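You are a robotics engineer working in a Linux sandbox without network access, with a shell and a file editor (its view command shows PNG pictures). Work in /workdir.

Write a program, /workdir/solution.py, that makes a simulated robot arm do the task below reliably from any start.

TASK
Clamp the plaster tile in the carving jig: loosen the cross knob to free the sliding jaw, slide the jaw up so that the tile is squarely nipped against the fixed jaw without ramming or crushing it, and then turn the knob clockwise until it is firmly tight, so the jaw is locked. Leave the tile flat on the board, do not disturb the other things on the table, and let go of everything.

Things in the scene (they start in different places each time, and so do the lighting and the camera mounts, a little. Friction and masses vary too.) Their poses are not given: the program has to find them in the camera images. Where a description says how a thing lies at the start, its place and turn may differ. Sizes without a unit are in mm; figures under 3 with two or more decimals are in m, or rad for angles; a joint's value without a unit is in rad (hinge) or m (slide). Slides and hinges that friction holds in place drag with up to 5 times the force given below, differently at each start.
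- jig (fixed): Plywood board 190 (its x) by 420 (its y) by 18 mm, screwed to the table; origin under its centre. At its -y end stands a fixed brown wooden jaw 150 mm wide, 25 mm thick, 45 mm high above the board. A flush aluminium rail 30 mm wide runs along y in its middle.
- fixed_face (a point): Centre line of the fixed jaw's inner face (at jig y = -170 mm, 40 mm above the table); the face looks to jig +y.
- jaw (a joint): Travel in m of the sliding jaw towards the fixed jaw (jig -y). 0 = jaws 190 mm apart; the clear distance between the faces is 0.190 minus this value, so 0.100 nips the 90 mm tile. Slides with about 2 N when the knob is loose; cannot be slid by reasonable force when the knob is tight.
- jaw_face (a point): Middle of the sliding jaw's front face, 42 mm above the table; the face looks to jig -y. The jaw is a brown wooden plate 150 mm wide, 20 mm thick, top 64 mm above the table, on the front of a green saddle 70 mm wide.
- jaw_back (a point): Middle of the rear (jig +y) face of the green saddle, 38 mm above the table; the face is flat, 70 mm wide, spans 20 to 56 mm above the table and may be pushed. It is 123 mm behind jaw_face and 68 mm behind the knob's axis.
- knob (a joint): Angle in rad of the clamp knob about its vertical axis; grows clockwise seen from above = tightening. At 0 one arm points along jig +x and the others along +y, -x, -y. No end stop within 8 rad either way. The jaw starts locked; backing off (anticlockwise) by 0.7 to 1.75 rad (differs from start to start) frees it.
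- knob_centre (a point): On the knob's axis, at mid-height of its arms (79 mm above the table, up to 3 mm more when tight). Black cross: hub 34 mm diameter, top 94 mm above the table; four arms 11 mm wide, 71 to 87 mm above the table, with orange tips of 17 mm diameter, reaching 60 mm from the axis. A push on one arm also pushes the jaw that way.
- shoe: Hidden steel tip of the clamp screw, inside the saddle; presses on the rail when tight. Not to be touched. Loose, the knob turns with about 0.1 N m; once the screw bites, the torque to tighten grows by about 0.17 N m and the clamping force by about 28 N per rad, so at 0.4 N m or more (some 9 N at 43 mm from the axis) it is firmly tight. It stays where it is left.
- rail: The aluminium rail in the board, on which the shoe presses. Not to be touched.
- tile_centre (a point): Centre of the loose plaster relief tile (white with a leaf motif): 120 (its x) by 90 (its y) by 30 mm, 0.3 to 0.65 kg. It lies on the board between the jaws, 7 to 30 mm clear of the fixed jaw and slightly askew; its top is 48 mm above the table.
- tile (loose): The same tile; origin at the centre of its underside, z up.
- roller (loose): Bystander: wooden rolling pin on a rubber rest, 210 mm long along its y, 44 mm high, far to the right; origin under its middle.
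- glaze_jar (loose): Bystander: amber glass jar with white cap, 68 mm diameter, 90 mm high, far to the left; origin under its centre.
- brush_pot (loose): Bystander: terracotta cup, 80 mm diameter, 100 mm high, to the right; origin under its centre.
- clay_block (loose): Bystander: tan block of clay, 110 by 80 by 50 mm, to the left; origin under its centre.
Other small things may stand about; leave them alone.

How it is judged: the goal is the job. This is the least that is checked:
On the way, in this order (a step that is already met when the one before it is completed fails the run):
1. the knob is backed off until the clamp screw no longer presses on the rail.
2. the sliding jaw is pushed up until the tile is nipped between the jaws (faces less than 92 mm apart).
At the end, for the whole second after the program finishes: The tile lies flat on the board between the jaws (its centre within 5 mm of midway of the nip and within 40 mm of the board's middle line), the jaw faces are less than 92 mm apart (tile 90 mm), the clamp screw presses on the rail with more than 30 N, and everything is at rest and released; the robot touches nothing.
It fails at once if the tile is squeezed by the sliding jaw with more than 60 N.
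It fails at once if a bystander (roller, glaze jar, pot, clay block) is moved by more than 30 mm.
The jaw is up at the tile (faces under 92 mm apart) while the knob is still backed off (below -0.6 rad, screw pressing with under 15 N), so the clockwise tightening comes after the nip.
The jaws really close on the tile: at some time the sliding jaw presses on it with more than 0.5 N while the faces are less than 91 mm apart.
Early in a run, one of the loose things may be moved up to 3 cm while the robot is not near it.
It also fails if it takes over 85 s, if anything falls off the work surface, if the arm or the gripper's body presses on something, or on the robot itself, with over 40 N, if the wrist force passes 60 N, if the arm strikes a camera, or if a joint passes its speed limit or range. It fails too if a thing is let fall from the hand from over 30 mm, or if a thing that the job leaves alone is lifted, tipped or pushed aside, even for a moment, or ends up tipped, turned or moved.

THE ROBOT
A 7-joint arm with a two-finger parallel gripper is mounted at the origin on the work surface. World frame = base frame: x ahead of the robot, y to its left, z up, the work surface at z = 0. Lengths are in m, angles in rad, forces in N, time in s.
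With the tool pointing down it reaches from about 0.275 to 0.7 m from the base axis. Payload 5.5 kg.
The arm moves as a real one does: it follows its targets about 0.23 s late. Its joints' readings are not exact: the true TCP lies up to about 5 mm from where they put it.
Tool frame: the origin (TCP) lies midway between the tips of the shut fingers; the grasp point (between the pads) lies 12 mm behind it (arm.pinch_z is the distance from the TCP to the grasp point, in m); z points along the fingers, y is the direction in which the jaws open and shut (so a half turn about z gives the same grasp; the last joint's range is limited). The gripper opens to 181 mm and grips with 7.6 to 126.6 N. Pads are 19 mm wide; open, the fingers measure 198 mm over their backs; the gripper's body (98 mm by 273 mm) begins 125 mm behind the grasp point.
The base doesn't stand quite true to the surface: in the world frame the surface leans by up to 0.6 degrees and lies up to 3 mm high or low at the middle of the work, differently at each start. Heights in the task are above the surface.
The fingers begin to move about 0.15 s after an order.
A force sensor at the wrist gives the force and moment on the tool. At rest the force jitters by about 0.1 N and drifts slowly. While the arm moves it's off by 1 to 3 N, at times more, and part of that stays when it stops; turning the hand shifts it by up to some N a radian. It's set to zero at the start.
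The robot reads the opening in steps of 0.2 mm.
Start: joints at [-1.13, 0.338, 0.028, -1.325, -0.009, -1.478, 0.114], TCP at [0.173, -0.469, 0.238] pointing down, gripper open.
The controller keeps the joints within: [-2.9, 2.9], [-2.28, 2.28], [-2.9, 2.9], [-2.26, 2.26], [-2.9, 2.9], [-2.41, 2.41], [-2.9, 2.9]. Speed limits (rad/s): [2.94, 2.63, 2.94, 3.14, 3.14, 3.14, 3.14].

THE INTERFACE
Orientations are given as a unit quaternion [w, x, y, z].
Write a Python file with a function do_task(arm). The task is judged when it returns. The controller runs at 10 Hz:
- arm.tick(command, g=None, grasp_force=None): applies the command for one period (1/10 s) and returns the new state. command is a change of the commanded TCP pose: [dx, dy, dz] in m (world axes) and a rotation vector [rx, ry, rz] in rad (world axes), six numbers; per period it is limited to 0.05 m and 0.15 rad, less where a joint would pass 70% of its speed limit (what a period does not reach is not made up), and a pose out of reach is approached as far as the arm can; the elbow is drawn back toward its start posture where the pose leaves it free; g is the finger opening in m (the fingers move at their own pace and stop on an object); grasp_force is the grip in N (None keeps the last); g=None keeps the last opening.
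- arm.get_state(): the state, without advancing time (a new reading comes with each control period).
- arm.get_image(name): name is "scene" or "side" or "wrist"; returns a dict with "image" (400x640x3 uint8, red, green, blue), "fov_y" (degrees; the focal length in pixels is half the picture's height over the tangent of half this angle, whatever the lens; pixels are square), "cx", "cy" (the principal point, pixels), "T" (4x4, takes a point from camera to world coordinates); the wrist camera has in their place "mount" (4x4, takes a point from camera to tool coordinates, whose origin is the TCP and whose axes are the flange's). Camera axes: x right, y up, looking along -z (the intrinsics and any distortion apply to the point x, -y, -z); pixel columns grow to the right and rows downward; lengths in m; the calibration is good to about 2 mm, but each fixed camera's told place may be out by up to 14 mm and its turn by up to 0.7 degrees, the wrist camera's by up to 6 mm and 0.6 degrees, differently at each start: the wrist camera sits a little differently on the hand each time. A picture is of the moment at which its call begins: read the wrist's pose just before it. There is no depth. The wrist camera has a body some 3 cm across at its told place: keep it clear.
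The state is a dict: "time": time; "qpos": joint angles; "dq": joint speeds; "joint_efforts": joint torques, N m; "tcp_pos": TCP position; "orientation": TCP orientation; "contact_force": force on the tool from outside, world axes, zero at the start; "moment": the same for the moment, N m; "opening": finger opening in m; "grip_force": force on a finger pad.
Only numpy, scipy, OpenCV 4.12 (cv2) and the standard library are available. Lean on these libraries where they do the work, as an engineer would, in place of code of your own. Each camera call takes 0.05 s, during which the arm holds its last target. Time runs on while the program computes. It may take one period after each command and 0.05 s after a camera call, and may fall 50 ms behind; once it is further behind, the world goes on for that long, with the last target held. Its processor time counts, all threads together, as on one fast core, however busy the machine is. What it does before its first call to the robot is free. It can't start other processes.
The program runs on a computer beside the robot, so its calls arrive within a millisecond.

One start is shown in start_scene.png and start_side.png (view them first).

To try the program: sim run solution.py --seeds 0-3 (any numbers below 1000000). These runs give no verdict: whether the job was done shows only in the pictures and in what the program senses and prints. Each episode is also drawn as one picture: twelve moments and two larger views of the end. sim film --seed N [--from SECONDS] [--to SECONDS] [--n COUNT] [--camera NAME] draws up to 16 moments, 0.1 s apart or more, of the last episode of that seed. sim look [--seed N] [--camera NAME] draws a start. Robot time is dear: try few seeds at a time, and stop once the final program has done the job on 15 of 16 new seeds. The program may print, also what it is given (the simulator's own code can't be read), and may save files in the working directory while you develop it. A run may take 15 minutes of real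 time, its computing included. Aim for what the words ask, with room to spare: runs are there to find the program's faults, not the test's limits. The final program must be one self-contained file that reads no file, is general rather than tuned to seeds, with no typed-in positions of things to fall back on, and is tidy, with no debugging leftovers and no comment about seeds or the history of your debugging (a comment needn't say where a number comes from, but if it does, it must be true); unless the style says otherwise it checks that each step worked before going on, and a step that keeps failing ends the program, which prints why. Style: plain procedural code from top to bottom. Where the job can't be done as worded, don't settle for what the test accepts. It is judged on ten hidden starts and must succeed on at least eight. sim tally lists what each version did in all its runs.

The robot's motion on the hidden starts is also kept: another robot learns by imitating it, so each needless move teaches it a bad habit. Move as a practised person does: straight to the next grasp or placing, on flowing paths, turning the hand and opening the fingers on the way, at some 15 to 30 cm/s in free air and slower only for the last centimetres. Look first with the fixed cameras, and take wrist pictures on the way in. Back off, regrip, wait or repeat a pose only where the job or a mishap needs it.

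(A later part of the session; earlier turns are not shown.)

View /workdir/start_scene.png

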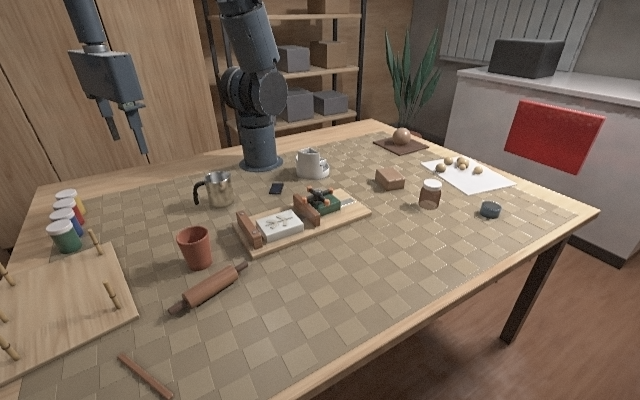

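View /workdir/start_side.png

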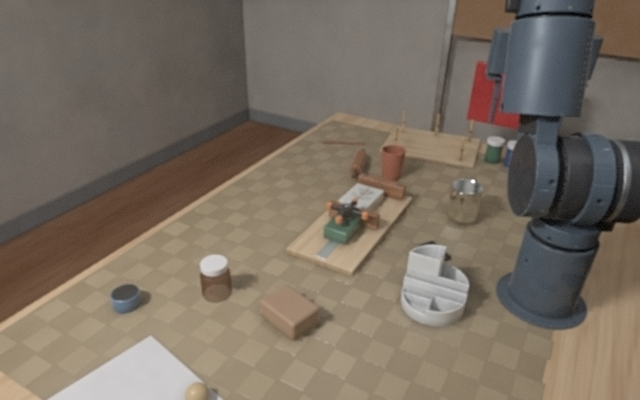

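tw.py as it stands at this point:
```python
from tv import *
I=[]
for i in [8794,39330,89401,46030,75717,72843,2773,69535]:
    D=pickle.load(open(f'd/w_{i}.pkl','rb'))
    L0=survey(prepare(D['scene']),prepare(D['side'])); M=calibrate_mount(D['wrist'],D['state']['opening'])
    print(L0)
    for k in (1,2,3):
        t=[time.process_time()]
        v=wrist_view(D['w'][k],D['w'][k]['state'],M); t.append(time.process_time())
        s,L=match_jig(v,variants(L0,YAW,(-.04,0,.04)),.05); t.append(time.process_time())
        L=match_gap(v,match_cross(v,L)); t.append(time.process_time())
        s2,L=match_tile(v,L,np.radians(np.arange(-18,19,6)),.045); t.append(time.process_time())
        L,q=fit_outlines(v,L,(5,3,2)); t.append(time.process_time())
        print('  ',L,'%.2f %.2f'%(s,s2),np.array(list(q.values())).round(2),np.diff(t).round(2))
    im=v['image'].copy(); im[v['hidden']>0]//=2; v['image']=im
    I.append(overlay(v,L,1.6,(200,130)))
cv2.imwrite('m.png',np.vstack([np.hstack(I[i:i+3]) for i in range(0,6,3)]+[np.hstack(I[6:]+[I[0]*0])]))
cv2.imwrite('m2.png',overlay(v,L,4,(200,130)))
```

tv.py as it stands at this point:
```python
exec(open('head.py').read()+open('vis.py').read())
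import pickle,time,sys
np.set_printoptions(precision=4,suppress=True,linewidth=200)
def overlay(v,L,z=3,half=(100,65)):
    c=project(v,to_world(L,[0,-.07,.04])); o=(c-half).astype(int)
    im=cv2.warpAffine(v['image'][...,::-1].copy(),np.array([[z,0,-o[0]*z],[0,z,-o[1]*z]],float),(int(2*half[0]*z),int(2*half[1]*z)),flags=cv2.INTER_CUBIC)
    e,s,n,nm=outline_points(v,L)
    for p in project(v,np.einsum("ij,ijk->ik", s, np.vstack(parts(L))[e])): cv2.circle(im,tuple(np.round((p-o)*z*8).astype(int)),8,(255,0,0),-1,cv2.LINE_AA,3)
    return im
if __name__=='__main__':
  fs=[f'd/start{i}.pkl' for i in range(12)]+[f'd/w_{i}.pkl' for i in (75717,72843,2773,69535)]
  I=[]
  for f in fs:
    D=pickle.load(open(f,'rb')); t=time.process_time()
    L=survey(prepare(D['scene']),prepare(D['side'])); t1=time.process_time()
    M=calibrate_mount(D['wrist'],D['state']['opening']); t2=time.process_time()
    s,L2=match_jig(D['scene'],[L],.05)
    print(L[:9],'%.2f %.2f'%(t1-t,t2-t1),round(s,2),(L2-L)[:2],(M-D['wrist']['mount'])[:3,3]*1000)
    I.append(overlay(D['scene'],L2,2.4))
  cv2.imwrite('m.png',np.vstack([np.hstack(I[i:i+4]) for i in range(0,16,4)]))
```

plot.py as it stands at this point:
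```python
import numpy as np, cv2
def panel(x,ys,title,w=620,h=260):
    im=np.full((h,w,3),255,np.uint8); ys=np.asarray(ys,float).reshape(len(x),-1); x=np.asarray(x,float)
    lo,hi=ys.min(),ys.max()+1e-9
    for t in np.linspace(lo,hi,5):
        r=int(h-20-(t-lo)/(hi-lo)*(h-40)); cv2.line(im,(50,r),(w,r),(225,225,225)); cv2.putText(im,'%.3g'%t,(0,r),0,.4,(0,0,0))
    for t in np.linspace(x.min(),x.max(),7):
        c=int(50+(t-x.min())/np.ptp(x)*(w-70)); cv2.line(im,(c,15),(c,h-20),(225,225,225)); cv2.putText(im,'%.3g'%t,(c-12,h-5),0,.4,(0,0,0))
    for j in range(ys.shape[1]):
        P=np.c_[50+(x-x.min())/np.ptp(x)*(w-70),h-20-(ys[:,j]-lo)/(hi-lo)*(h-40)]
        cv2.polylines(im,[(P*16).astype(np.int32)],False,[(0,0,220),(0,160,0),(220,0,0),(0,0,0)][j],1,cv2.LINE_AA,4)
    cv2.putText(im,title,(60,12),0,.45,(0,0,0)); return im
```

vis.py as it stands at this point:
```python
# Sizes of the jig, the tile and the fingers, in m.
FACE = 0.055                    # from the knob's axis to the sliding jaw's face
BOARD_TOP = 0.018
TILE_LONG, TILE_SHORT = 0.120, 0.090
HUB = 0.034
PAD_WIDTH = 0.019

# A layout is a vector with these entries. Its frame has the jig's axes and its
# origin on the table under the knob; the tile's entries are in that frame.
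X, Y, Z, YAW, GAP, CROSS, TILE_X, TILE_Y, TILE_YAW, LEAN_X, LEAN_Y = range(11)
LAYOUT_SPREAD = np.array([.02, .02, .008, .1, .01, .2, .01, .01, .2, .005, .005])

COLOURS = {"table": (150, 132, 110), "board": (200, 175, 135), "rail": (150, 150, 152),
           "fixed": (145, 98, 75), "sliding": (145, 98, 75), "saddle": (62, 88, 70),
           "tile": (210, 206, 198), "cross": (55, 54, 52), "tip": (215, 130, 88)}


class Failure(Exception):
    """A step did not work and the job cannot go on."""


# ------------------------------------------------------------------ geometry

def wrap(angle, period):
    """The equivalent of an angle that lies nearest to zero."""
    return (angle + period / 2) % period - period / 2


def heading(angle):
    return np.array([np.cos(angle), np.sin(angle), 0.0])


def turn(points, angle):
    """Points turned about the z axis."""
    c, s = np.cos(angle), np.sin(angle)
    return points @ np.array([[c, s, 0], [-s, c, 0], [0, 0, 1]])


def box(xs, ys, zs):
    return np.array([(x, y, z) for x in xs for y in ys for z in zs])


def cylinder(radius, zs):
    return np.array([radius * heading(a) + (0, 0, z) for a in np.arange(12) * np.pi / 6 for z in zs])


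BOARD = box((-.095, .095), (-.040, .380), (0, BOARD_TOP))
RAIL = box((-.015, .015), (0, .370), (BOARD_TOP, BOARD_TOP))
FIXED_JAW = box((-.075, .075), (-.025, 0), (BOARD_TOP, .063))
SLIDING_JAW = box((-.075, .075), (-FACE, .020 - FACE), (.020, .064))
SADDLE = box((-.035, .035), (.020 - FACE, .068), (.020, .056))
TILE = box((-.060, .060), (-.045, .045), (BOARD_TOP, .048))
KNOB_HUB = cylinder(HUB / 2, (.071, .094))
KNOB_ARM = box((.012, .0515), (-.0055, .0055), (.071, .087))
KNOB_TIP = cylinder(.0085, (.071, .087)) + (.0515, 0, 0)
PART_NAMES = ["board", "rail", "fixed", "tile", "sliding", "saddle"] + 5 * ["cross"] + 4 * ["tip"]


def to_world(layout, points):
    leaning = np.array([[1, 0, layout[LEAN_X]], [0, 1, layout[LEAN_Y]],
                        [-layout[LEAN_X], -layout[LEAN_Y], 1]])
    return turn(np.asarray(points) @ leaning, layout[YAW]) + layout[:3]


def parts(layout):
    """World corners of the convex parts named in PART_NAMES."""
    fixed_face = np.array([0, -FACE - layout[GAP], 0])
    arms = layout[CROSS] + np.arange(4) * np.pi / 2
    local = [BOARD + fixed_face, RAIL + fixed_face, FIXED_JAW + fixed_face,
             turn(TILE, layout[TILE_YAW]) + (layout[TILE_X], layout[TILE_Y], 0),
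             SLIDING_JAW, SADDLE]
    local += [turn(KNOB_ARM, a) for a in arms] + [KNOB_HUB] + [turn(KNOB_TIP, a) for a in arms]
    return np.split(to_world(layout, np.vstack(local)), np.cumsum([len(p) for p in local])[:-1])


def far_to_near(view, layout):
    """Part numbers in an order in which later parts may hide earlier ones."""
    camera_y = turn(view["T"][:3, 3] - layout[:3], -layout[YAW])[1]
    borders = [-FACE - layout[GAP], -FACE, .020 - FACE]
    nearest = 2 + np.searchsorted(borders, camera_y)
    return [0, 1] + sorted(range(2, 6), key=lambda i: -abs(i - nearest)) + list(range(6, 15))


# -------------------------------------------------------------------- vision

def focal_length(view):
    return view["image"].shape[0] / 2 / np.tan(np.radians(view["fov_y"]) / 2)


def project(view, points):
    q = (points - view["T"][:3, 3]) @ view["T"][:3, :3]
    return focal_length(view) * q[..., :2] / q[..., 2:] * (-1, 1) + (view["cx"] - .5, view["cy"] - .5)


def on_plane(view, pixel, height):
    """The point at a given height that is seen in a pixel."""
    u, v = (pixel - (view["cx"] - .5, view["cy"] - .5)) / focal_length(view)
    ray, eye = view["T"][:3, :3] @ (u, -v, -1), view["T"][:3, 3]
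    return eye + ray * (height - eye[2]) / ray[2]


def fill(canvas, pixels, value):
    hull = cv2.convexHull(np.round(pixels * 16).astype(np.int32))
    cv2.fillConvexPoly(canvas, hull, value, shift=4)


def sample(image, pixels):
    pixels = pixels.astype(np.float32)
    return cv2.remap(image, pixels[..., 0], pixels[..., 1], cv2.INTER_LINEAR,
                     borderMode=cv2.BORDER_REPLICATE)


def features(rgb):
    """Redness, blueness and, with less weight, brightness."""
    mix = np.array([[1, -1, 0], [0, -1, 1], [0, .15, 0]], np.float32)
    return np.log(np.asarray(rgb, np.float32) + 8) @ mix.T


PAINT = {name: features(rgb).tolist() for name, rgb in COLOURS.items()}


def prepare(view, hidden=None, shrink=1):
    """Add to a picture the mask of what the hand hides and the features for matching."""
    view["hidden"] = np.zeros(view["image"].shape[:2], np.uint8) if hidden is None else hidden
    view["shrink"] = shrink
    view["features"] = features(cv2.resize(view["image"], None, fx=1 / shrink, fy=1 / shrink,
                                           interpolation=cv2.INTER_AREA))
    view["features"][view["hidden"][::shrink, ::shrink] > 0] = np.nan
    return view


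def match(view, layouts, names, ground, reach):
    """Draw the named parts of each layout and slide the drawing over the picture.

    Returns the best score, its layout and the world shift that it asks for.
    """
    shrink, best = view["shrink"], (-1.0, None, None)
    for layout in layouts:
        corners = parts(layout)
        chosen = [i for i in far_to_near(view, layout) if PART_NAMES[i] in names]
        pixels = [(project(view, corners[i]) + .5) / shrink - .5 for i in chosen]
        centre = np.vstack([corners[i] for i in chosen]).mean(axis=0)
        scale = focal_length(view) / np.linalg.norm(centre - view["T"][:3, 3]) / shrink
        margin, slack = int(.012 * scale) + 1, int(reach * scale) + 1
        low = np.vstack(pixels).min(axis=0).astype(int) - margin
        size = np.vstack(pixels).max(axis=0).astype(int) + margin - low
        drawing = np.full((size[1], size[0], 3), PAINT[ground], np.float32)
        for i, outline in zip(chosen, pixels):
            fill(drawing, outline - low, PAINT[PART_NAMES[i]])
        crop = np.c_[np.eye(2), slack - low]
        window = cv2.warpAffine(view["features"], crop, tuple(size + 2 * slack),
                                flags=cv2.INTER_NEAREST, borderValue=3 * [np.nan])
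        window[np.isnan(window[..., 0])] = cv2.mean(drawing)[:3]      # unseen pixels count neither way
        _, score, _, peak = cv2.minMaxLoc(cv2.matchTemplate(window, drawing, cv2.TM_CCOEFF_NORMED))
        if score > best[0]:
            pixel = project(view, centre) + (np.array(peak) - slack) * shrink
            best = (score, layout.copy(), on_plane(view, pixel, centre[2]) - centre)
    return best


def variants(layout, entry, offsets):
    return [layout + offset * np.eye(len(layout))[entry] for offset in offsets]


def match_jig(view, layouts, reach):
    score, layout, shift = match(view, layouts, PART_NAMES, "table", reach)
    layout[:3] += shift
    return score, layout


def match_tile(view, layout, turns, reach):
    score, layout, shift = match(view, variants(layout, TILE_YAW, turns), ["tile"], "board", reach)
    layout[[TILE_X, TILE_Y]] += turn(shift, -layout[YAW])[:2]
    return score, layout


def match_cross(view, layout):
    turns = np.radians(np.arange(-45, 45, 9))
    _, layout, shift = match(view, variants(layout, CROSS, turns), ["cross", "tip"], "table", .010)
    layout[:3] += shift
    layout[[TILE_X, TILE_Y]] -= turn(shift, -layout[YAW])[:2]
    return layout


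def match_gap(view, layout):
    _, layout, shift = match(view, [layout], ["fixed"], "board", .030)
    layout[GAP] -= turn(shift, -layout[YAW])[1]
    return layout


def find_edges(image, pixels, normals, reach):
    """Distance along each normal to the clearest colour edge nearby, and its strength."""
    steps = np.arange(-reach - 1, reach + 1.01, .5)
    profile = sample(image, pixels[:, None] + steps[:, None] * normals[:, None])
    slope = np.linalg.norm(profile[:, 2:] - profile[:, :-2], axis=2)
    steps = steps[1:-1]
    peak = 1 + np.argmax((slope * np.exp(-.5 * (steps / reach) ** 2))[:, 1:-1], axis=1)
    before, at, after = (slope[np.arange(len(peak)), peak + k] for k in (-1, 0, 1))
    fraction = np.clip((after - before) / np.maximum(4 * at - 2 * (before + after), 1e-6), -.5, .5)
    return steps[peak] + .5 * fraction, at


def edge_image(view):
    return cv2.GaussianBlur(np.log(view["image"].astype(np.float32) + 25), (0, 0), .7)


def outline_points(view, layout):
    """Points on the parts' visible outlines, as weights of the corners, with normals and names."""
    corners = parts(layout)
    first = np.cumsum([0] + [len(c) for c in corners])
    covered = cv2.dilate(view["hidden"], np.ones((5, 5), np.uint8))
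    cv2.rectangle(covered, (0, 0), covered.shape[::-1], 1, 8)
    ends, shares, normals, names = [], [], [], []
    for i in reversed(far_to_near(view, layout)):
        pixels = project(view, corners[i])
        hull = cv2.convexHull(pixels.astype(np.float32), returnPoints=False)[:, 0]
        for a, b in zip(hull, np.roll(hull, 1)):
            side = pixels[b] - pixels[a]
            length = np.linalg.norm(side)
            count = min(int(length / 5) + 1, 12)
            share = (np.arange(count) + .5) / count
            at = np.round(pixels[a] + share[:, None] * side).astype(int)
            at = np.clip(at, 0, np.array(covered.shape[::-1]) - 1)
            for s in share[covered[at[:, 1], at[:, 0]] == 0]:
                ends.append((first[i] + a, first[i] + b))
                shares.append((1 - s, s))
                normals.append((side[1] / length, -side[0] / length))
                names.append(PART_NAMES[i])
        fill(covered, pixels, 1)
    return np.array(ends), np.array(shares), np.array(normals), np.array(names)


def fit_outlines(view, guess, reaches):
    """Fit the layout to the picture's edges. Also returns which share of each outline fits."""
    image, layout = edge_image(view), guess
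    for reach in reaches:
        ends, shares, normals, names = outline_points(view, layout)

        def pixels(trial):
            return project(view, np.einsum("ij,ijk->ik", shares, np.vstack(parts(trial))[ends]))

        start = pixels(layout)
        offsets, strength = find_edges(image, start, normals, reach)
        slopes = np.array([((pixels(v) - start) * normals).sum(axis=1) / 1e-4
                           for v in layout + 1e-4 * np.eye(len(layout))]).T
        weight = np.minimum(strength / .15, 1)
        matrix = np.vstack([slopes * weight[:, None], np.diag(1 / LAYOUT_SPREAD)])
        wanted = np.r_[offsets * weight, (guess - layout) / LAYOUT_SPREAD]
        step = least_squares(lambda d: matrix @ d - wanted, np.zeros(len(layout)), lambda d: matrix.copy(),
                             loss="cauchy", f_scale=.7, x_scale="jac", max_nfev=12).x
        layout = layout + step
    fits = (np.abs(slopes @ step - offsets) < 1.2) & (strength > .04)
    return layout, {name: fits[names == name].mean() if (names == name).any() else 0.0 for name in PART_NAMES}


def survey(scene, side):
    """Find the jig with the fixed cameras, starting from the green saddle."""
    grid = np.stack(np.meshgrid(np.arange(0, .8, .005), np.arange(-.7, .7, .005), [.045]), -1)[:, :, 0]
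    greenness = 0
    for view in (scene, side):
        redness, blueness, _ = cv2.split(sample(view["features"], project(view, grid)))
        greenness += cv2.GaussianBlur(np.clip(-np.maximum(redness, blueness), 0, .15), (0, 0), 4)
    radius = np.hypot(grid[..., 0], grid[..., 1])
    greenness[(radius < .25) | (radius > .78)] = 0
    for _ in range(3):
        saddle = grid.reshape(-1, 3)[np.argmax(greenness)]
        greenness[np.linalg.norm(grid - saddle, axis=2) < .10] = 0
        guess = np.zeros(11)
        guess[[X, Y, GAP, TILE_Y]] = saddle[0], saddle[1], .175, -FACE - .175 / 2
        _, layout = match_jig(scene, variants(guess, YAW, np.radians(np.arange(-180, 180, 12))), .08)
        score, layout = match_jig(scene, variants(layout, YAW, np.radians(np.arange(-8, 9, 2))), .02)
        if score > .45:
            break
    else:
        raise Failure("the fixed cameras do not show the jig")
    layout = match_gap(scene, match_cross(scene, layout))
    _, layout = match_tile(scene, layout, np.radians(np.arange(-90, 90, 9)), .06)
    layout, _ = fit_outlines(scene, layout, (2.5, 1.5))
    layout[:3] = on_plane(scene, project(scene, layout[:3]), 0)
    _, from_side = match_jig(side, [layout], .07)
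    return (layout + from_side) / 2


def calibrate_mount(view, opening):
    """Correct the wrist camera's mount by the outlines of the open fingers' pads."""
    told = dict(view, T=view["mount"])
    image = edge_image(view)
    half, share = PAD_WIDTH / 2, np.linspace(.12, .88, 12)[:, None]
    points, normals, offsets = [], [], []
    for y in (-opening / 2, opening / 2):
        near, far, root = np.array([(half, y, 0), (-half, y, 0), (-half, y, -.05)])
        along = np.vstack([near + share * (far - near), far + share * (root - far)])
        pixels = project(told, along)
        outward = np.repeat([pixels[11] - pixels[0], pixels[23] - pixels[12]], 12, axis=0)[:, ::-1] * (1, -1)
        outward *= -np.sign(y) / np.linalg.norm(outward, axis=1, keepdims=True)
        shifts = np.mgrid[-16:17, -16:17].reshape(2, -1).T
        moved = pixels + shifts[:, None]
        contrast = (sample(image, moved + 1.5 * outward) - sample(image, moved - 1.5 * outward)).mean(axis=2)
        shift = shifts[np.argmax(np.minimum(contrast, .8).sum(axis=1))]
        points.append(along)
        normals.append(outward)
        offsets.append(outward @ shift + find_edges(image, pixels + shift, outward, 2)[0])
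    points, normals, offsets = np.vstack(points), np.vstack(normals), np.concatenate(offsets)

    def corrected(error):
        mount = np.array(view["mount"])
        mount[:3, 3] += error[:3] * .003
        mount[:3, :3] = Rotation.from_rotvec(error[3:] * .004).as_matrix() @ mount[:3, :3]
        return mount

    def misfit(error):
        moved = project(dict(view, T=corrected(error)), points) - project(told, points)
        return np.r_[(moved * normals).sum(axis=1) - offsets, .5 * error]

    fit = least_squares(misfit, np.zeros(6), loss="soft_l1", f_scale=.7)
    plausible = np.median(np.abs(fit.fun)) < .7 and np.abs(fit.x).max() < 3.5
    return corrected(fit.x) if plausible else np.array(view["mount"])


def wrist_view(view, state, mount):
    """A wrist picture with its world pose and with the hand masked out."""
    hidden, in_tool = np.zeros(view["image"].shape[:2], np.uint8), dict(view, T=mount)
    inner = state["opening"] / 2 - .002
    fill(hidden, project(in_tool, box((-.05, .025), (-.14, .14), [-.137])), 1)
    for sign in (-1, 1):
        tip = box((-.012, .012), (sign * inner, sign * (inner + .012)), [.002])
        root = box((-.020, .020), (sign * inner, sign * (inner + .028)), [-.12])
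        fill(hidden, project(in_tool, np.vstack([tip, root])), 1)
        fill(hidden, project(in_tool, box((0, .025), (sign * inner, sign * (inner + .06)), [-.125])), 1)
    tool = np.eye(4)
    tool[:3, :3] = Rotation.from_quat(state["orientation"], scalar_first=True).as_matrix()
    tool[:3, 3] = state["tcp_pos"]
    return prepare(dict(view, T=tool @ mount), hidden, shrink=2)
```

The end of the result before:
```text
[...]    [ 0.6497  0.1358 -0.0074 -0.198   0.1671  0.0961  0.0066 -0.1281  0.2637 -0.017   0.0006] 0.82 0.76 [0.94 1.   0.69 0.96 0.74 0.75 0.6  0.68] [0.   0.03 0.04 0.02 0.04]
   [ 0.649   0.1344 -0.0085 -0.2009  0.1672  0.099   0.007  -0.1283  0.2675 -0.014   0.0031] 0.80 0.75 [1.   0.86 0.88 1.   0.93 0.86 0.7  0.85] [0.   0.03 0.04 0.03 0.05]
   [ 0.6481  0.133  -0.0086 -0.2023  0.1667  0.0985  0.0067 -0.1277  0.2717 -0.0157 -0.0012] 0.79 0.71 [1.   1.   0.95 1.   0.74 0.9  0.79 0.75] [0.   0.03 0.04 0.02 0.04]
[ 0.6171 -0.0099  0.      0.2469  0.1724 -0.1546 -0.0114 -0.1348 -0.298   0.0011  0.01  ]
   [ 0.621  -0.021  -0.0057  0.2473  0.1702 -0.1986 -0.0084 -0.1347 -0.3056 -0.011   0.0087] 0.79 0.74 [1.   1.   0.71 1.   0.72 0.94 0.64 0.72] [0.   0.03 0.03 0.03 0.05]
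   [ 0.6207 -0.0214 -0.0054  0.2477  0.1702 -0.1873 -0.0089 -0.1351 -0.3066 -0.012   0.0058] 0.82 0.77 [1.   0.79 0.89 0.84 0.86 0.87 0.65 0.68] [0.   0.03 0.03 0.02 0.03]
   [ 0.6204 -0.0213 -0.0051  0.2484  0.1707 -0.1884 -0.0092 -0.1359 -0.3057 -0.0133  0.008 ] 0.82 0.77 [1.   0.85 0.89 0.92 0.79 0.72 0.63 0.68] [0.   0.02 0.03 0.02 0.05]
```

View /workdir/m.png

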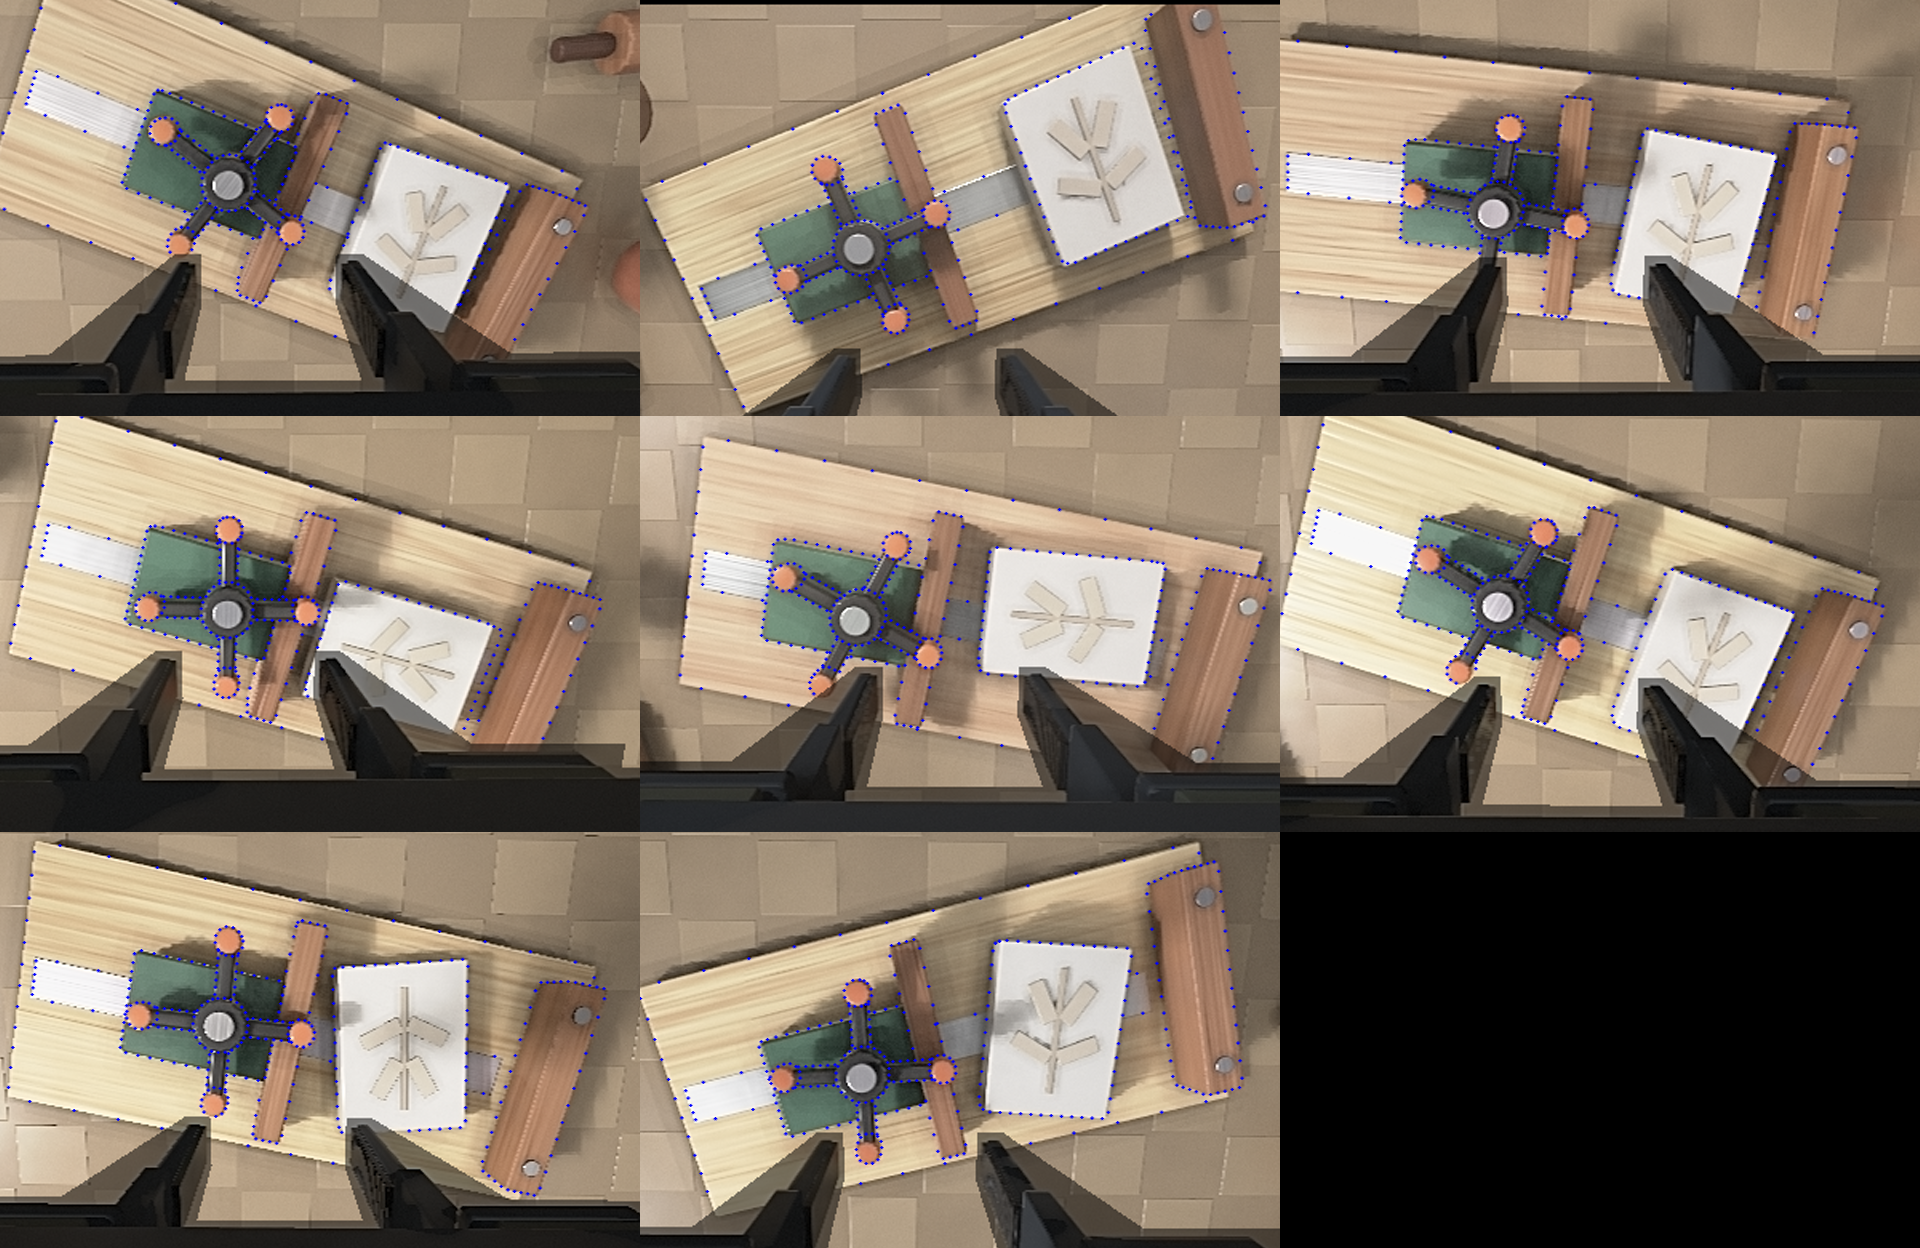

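```bash
cd /workdir; python3 - <<'E'
s=open('vis.py').read()
s=s.replace("TILE_YAW, LEAN_X, LEAN_Y = range(11)","TILE_YAW = range(9)").replace(".01, .01, .2, .005, .005]",".01, .01, .2]")
s=s.replace('''    leaning = np.array([[1, 0, layout[LEAN_X]], [0, 1, layout[LEAN_Y]],
                        [-layout[LEAN_X], -layout[LEAN_Y], 1]])
    return turn(np.asarray(points) @ leaning, layout[YAW]) + layout[:3]''','''    return turn(np.asarray(points), layout[YAW]) + layout[:3]''')
s=s.replace("np.zeros(11)","np.zeros(9)")
s=s.replace('''"tile": (210, 206, 198), "cross"''','''"tile": (210, 206, 198), "tile_side": (185, 172, 152),
           "cross"''')
s=s.replace('''"fixed", "tile", "sliding"''','''"fixed", "tile_side", "tile", "sliding"''')
s=s.replace('''    local = [BOARD + fixed_face, RAIL + fixed_face, FIXED_JAW + fixed_face,
             turn(TILE, layout[TILE_YAW]) + (layout[TILE_X], layout[TILE_Y], 0),
             SLIDING_JAW, SADDLE]''','''    tile = turn(TILE, layout[TILE_YAW]) + (layout[TILE_X], layout[TILE_Y], 0)
    local = [BOARD + fixed_face, RAIL + fixed_face, FIXED_JAW + fixed_face,
             tile, tile[1::2], SLIDING_JAW, SADDLE]''')
s=s.replace('''    nearest = 2 + np.searchsorted(borders, camera_y)
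    return [0, 1] + sorted(range(2, 6), key=lambda i: -abs(i - nearest)) + list(range(6, 15))''','''    place = {2: 0, 3: 1, 4: 1, 5: 2, 6: 3}          # order of jaws, tile and saddle along the rail
    nearest = np.searchsorted(borders, camera_y)
    return [0, 1] + sorted(place, key=lambda i: -abs(place[i] - nearest)) + list(range(7, len(PART_NAMES)))''')
s=s.replace('''    score, layout, shift = match(view, variants(layout, TILE_YAW, turns), ["tile"], "board", reach)''','''    layouts = variants(layout, TILE_YAW, turns)
    score, layout, shift = match(view, layouts, ["tile_side", "tile"], "board", reach)''')
open('vis.py','w').write(s)
E
python3 tw.py; python3 tv.py
```

```text
[ 0.5448 -0.0551  0.     -0.3839  0.157  -0.3057  0.0078 -0.1446  0.0497]
   [ 0.5624 -0.0751 -0.0056 -0.3912  0.1551 -0.2871  0.0051 -0.1454  0.0623] 0.81 0.76 [0.97 1.   0.55 0.   1.   0.8  1.   0.68 0.78] [0.   0.03 0.03 0.02 0.04]
   [ 0.5615 -0.0753 -0.006  -0.3929  0.1557 -0.2814  0.0057 -0.1457  0.0669] 0.80 0.68 [1.   0.75 0.72 0.94 0.97 0.82 0.98 0.8  0.72] [0.   0.03 0.04 0.03 0.05]
   [ 0.5611 -0.0756 -0.0061 -0.3941  0.1556 -0.2803  0.0058 -0.1457  0.0718] 0.79 0.63 [1.   0.94 0.68 1.   0.93 0.78 0.75 0.68 0.67] [0.   0.03 0.03 0.03 0.05]
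[ 0.5749  0.1763  0.      0.3611  0.1789  0.0915 -0.0019 -0.1673  0.0556]
   [ 0.5723  0.1795 -0.0075  0.3557  0.177   0.0465  0.0004 -0.1657  0.0441] 0.72 0.65 [0.97 0.85 0.67 1.   0.82 0.79 0.86 0.6  0.72] [0.   0.04 0.03 0.03 0.05]
   [ 0.5721  0.1791 -0.0079  0.3563  0.1774  0.0592 -0.0023 -0.1658  0.0536] 0.78 0.73 [1.   0.77 0.7  0.59 1.   0.85 0.97 0.65 0.76] [0.   0.04 0.03 0.03 0.04]
   [ 0.5719  0.1787 -0.0076  0.3549  0.1776  0.0581 -0.0019 -0.1657  0.0538] 0.80 0.74 [1.   0.77 0.79 0.88 1.   0.93 0.97 0.7  0.73] [0.   0.03 0.03 0.03 0.05]
[ 0.5301 -0.0051  0.     -0.0918  0.1509 -0.0827 -0.0021 -0.1356 -0.1135]
   [ 0.5262 -0.0025 -0.0043 -0.1059  0.1498 -0.0915 -0.0043 -0.1358 -0.0907] 0.80 0.75 [0.79 0.71 0.7  0.   1.   0.97 0.96 0.69 0.77] [0.   0.03 0.04 0.03 0.04]
   [ 0.5251 -0.0024 -0.0045 -0.1044  0.15   -0.0835 -0.0039 -0.1364 -0.0879] 0.80 0.73 [0.97 0.93 0.68 1.   0.85 0.79 0.75 0.68 0.59] [0.   0.02 0.02 0.02 0.03]
   [ 0.525  -0.0029 -0.0047 -0.105   0.1498 -0.0776 -0.0036 -0.1364 -0.0875] 0.78 0.69 [1.   1.   0.82 1.   1.   0.7  0.75 0.63 0.67] [0.   0.02 0.02 0.02 0.04]
[ 0.5517  0.1258  0.     -0.2803  0.1682  0.2782 -0.0071 -0.1294 -1.5957]
   [ 0.551   0.1064 -0.0048 -0.2847  0.1695  0.2538 -0.0093 -0.1315 -1.5618] 0.77 0.76 [1.   0.64 0.85 1.   1.   0.78 0.68 0.75 0.84] [0.   0.02 0.03 0.02 0.04]
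   [ 0.5503  0.106  -0.0049 -0.2846  0.1694  0.2575 -0.0094 -0.1318 -1.5662] 0.79 0.71 [1.   0.75 0.73 0.93 0.95 0.64 0.95 0.74 0.83] [0.   0.03 0.03 0.03 0.04]
   [ 0.5502  0.1058 -0.0051 -0.2836  0.1694  0.2528 -0.0098 -0.1321 -1.5647] 0.77 0.65 [1.   0.78 0.67 0.89 0.97 0.75 0.91 0.79 0.75] [0.   0.03 0.03 0.03 0.05]
[ 0.6141  0.1683  0.     -0.1943  0.1873 -0.275   0.0236 -0.1446 -1.4767]
   [ 0.6158  0.1668 -0.0064 -0.1943  0.1873 -0.3149  0.0213 -0.1453 -1.4594] 0.74 0.75 [0.98 0.91 0.55 0.   1.   0.78 0.86 0.66 0.69] [0.   0.02 0.03 0.03 0.05]
   [ 0.6153  0.1664 -0.0065 -0.1944  0.1872 -0.3083  0.0215 -0.145  -1.4558] 0.79 0.77 [1.   0.92 0.97 1.   1.   0.76 0.78 0.7  0.83] [0.   0.03 0.04 0.03 0.05]
   [ 0.6153  0.1661 -0.0067 -0.195   0.1872 -0.3107  0.0211 -0.1451 -1.4571] 0.80 0.77 [1.   1.   0.94 0.89 0.89 0.9  0.91 0.85 0.76] [0.   0.03 0.03 0.02 0.04]
[ 0.6536  0.1532  0.     -0.3207  0.1635 -0.2245 -0.0064 -0.1479 -0.0213]
   [ 0.6547  0.1477 -0.0047 -0.3128  0.165  -0.2421 -0.0068 -0.149  -0.0161] 0.74 0.79 [1.   0.93 0.74 1.   0.98 0.81 0.78 0.62 0.71] [0.   0.03 0.03 0.03 0.05]
   [ 0.6543  0.1474 -0.0052 -0.312   0.1648 -0.2438 -0.007  -0.1499 -0.0166] 0.73 0.70 [1.   1.   0.77 0.93 0.9  0.81 0.88 0.75 0.74] [0.   0.03 0.04 0.03 0.05]
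   [ 0.6541  0.1469 -0.005  -0.3124  0.1647 -0.2478 -0.007  -0.1498 -0.0148] 0.73 0.64 [1.   1.   0.87 0.95 0.97 0.64 0.91 0.81 0.68] [0.   0.03 0.03 0.03 0.05]
[ 0.6406  0.1428  0.     -0.2114  0.1661  0.1401  0.0074 -0.1266  0.2648]
   [ 0.6506  0.1352 -0.0069 -0.1997  0.1669  0.0991  0.0065 -0.1278  0.2663] 0.82 0.75 [0.79 0.77 0.74 1.   1.   0.76 0.75 0.56 0.68] [0.   0.02 0.03 0.02 0.03]
   [ 0.6498  0.1341 -0.0083 -0.2023  0.167   0.1011  0.0067 -0.1277  0.2718] 0.80 0.76 [0.94 0.77 0.86 1.   1.   0.84 0.83 0.7  0.8 ] [0.   0.02 0.02 0.02 0.03]
   [ 0.649   0.1329 -0.0085 -0.2025  0.1669  0.0968  0.0064 -0.1276  0.2728] 0.79 0.73 [0.94 0.85 0.95 0.93 0.83 0.81 0.9  0.8  0.75] [0.   0.02 0.02 0.02 0.03]
[ 0.6161 -0.0082  0.      0.2537  0.1717 -0.1667 -0.0074 -0.1359 -0.3126]
   [ 0.6217 -0.0216 -0.0058  0.2477  0.1691 -0.1998 -0.0087 -0.1342 -0.3073] 0.79 0.74 [1.   0.92 0.71 1.   1.   0.78 1.   0.63 0.77] [0.   0.02 0.02 0.02 0.03]
   [ 0.6214 -0.0216 -0.0055  0.2466  0.1694 -0.1868 -0.0089 -0.1346 -0.304 ] 0.81 0.78 [1.   0.71 0.82 0.43 0.98 0.86 0.93 0.66 0.7 ] [0.   0.02 0.02 0.02 0.03]
   [ 0.6211 -0.0218 -0.0058  0.2476  0.1694 -0.1886 -0.009  -0.135  -0.3014] 0.81 0.78 [1.   0.77 0.71 0.78 0.98 0.76 0.69 0.63 0.71] [0.   0.02 0.02 0.02 0.03]
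[ 0.5448 -0.0551  0.     -0.3839  0.157  -0.3057  0.0078 -0.1446  0.0497] 0.26 0.01 0.67 [-0.0065 -0.0104] [ 2.7595 -1.1346  3.0005]
[ 0.5749  0.1763  0.      0.3611  0.1789  0.0915 -0.0019 -0.1673  0.0556] 0.47 0.02 0.72 [ 0.0117 -0.0057] [1.8755 3.835  1.9758]
[ 0.4987  0.1285  0.     -0.3144  0.1641 -0.143  -0.0059 -0.1561 -0.0167] 0.22 0.02 0.64 [-0.0112 -0.0048] [ 3.9514 -0.3085  0.1094]
[ 0.5889  0.0014  0.      0.0675  0.1866  0.0953 -0.0067 -0.171  -0.0246] 0.26 0.01 0.64 [0.0016 0.0026] [-0.4705  0.387   3.8621]
[ 0.5337  0.0677  0.     -0.3357  0.1654  0.1063 -0.0072 -0.1468  0.0471] 0.51 0.01 0.64 [-0.0157 -0.0017] [-1.469   0.1813 -3.1911]
[ 0.6486 -0.0078  0.     -0.1651  0.1879  0.0969 -0.0039 -0.1479 -0.388 ] 0.26 0.01 0.77 [ 0.001  -0.0076] [-4.5596 -1.1883 -0.9611]
[ 0.5301 -0.0051  0.     -0.0918  0.1509 -0.0827 -0.0021 -0.1356 -0.1135] 0.69 0.02 0.52 [-0.0049  0.0029] [ 0.1043 -1.3548  5.7045]
[ 0.589   0.119   0.     -0.221   0.1778 -0.2346  0.0102 -0.1616 -0.0642] 0.38 0.02 0.59 [-0.0112  0.005 ] [0.0722 1.2629 2.8123]
[ 0.4896 -0.0042  0.      0.2202  0.1562  0.1308 -0.0025 -0.1497 -0.0652] 0.55 0.01 0.64 [0.0181 0.0047] [1.0526 1.4752 2.4751]
[ 0.4718  0.0183  0.      0.2053  0.1633 -0.2495  0.0044 -0.1194 -0.0446] 0.24 0.01 0.7 [ 0.0056 -0.0252] [-0.5327 -2.0638  2.8127]
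[ 0.5517  0.1258  0.     -0.2803  0.1682  0.2782 -0.0071 -0.1294 -1.5957] 0.45 0.01 0.63 [-0.0018 -0.0027] [ 2.7917  3.6233 -1.7374]
[ 0.5624  0.0065  0.     -0.3906  0.1843 -0.2562 -0.0318 -0.1466 -1.5868] 0.48 0.01 0.65 [-0.011  -0.0077] [ 4.0032 -2.0033 -0.891 ]
[ 0.6141  0.1683  0.     -0.1943  0.1873 -0.275   0.0236 -0.1446 -1.4767] 0.23 0.01 0.68 [ 0.0047 -0.0038] [-0.3928 -2.6127  3.9229]
[ 0.6536  0.1532  0.     -0.3207  0.1635 -0.2245 -0.0064 -0.1479 -0.0213] 0.47 0.01 0.62 [-0.0042  0.0034] [ 1.1207 -0.4433  6.0157]
[ 0.6406  0.1428  0.     -0.2114  0.1661  0.1401  0.0074 -0.1266  0.2648] 0.56 0.01 0.61 [ 0.0128 -0.0105] [-5.8304  0.5847  0.569 ]
[ 0.6161 -0.0082  0.      0.2537  0.1717 -0.1667 -0.0074 -0.1359 -0.3126] 0.54 0.02 0.61 [-0.0144 -0.0049] [ 2.4178  0.3198 -0.5469]
```

```bash
cd /workdir; cat > p3.py <<'E'
import pickle
def do_task(arm):
    np.set_printoptions(precision=4,suppress=True,linewidth=200)
    s=arm.get_state(); sc,si,w=[arm.get_image(n) for n in ('scene','side','wrist')]
    L=survey(prepare(sc),prepare(si)); M=calibrate_mount(w,s['opening'])
    def yaw(s):
        m=Rotation.from_quat(s['orientation'],scalar_first=True).as_matrix(); return np.arctan2(m[1,0],m[0,0])
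    p=np.r_[s['tcp_pos'],yaw(s)]; log=[]; tag=[0]
    def step(d,g=None,f=None):
        nonlocal p,s
        p=p+d; s=arm.tick(np.r_[d[:3],0,0,d[3]],g,f); log.append((p,s,tag[0]))
    def go(goal,N,g=None,wait=4):
        p0=p.copy()
        for k in range(1,N+wait):
            u=min(k/N,1); u=u**3*(10-15*u+6*u*u); step(p0+(np.array(goal)-p0)*u-p,g)
    gy=lambda L:.2+wrap(L[YAW]+L[CROSS]+np.pi/4-.2,np.pi/2)
    go([L[0]-.01,L[1]-.03,.17,gy(L)],28,0.0)
    v=wrist_view(arm.get_image('wrist'),s,M)
    _,L=match_jig(v,variants(L,YAW,(-.04,0,.04)),.05); L=match_gap(v,match_cross(v,L)); _,L=match_tile(v,L,np.radians(np.arange(-18,19,6)),.045); L,q=fit_outlines(v,L,(5,3,2))
    print(L)
    go([L[0],L[1],L[2]+.106,gy(L)],12,wait=6); f0=np.array(s['contact_force']); tag[0]=1
    for k in range(40):
        step(np.array([0,0,-.0005,0]))
        if s['contact_force'][2]-f0[2]>5: break
    for k in range(4): step(np.zeros(4))
    print('touch',s['tcp_pos'][2]-L[2],p[2]-L[2],s['contact_force']-f0); zt=s['tcp_pos'][2]; tag[0]=2
    go([L[0],L[1],zt+.008,gy(L)],5,.056)
    go([L[0],L[1],zt-.024,gy(L)],9); f0=np.array(s['contact_force']); y0=p[3]; tag[0]=3
    S=[a[1] for a in log[:28]]; ys=np.array([yaw(a) for a in S]); F=np.array([a['contact_force'][0]+1j*a['contact_force'][1] for a in S])
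    e=np.exp(1j*ys)-np.exp(1j*ys[0]); b=(e.conj()@F)/(e.conj()@e); print(b)
    def force():
        c=b*(np.exp(1j*yaw(s))-np.exp(1j*y0)); return s['contact_force']-f0-np.array([c.real,c.imag,0])
    FF=[]
    def adm(d,g=None,f=None,mask=np.eye(3)):
        F=force(); F=np.sign(F)*np.maximum(np.abs(F)-2,0)
        step(np.array(d,float)+np.r_[np.clip(mask@F*2e-5,-.0006,.0006),0],g,f); FF.append((s['time'],force()))
    for k in range(8): adm(np.zeros(4),.02,15)
    print('grasp',s['opening'],force(),p[:3]-L[:3]); tag[0]=4
    for k in range(3): adm(np.zeros(4),.02,45)
    def rot(a,N,mask=np.eye(3)):
        u=np.linspace(0,1,N+1); u=np.diff(u*u*(3-2*u))
        for x in u:
            adm([0,0,0,a*x],mask=mask)
            if np.linalg.norm(force())>42: print('abort'); return
    rot(2.05,30)
    for k in range(4): adm(np.zeros(4))
    d=turn(np.array([0,-1.,0]),L[YAW]); mask=np.eye(3)-np.outer(d,d); p1=p.copy(); T=L[GAP]-.09; tag[0]=5
    for k in range(120):
        x=(p-p1)[:3]@d; vv=np.clip((T-.006-x)*.25,.0005,min(.004,.001*(k+1)))
        adm(np.r_[d*vv,0],mask=mask)
        if -force()@d>20: break
    for k in range(4): adm(np.zeros(4),mask=mask)
    print('nip',T,(p-p1)[:3]@d,(s['tcp_pos']-L[:3])@d,force()@d); tag[0]=6
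    rot(-3.2,45,mask)
    for k in range(4): adm(np.zeros(4),mask=mask)
    tag[0]=7
    go(p,2,.056); go(p+[0,0,.09,0],10)
    n='/workdir/d/k_%d.pkl'%(int(sc['image'].astype(np.int64).sum())%100000)
    pickle.dump((log,FF,d),open(n,'wb')); print(n)
E
cat head.py vis.py p3.py > probe3.py; sim run probe3.py --seeds 0-1
cat > pk.py <<'E'
from plot import *; import pickle,sys
from scipy.spatial.transform import Rotation as R
rows=[]
for f in sys.argv[1:]:
  L,FF,d=pickle.load(open(f,'rb')); S=[s for _,s,g in L if 3<=g<=6]; P=np.array([p for p,s,g in L if 3<=g<=6])
  B=np.array([d,[-d[1],d[0],0],[0,0,1]])
  M=R.from_quat([s['orientation'] for s in S],scalar_first=True).as_matrix(); y=np.unwrap(np.arctan2(M[:,1,0],M[:,0,0])); t=[s['time'] for s in S]
  X=np.array([s['tcp_pos'] for s in S])
  rows.append(np.hstack([panel([a for a,_ in FF],np.array([a for _,a in FF])@B.T,'F along/across/z'),panel(y,[s['moment'][2] for s in S],'Mz vs yaw'),panel(t,[s['opening']*1e3 if s['opening']<.04 else 40 for s in S],'open')]))
  rows.append(np.hstack([panel(t,((X-P[:,:3])@B.T*1e3).clip(-5,5),'tcp-cmd'),panel(t,((X-X[0])@B.T*1e3).clip(-5,5),'tcp'),panel(t,[s['moment'] for s in S],'M')]))
cv2.imwrite('m.png',np.vstack(rows))
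E
python3 pk.py d/k_8794.pkl d/k_39330.pkl
```

View /workdir/m.png

```text
seed 0: ran (26.78 s, 0.18 s of it while the program computed)
  peaks (forces smoothed over 0.04 s; joint_speed as a share of its limit): {'wrist_N': 43.85, 'joint_speed': 0.31}
  printed:
    [ 0.5609 -0.0759 -0.006  -0.3944  0.1556 -0.2793  0.006  -0.1453  0.0706]
    touch 0.1007646232677633 0.09899999999999999 [-5.2206  3.4273 25.563 ]
    (-6.659563267482581+4.690713698964881j)
    grasp 0.036743 [ 6.2666 -1.5866  9.2428] [ 0.0001 -0.      0.0772]
    nip 0.06560280258558393 0.07328704762619223 0.0690771102896799 -24.40292509984128
    abort
    /workdir/d/k_8794.pkl
seed 1: ran (27.39 s, 0.29 s of it while the program computed)
  peaks (forces smoothed over 0.04 s; joint_speed as a share of its limit): {'wrist_N': 53.48, 'joint_speed': 0.32}
  printed:
    [ 0.5716  0.1792 -0.0083  0.356   0.1786  0.0601 -0.0017 -0.1659  0.0534]
    touch 0.09998422732047452 0.0985 [-4.1978  0.3529 18.4171]
    (6.588378371426469+2.3555597561688657j)
    grasp 0.035728 [ 8.8254  6.2101 11.9481] [0.0002 0.0003 0.0765]
    nip 0.08855713248852948 0.0953809576379182 0.09086543529393251 -23.33206860810479
    abort
    /workdir/d/k_39330.pkl
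seed 0 drawn, picture: /workdir/pics/film_24_0.png
seed 1 drawn, picture: /workdir/pics/film_24_1.png
2 run
```

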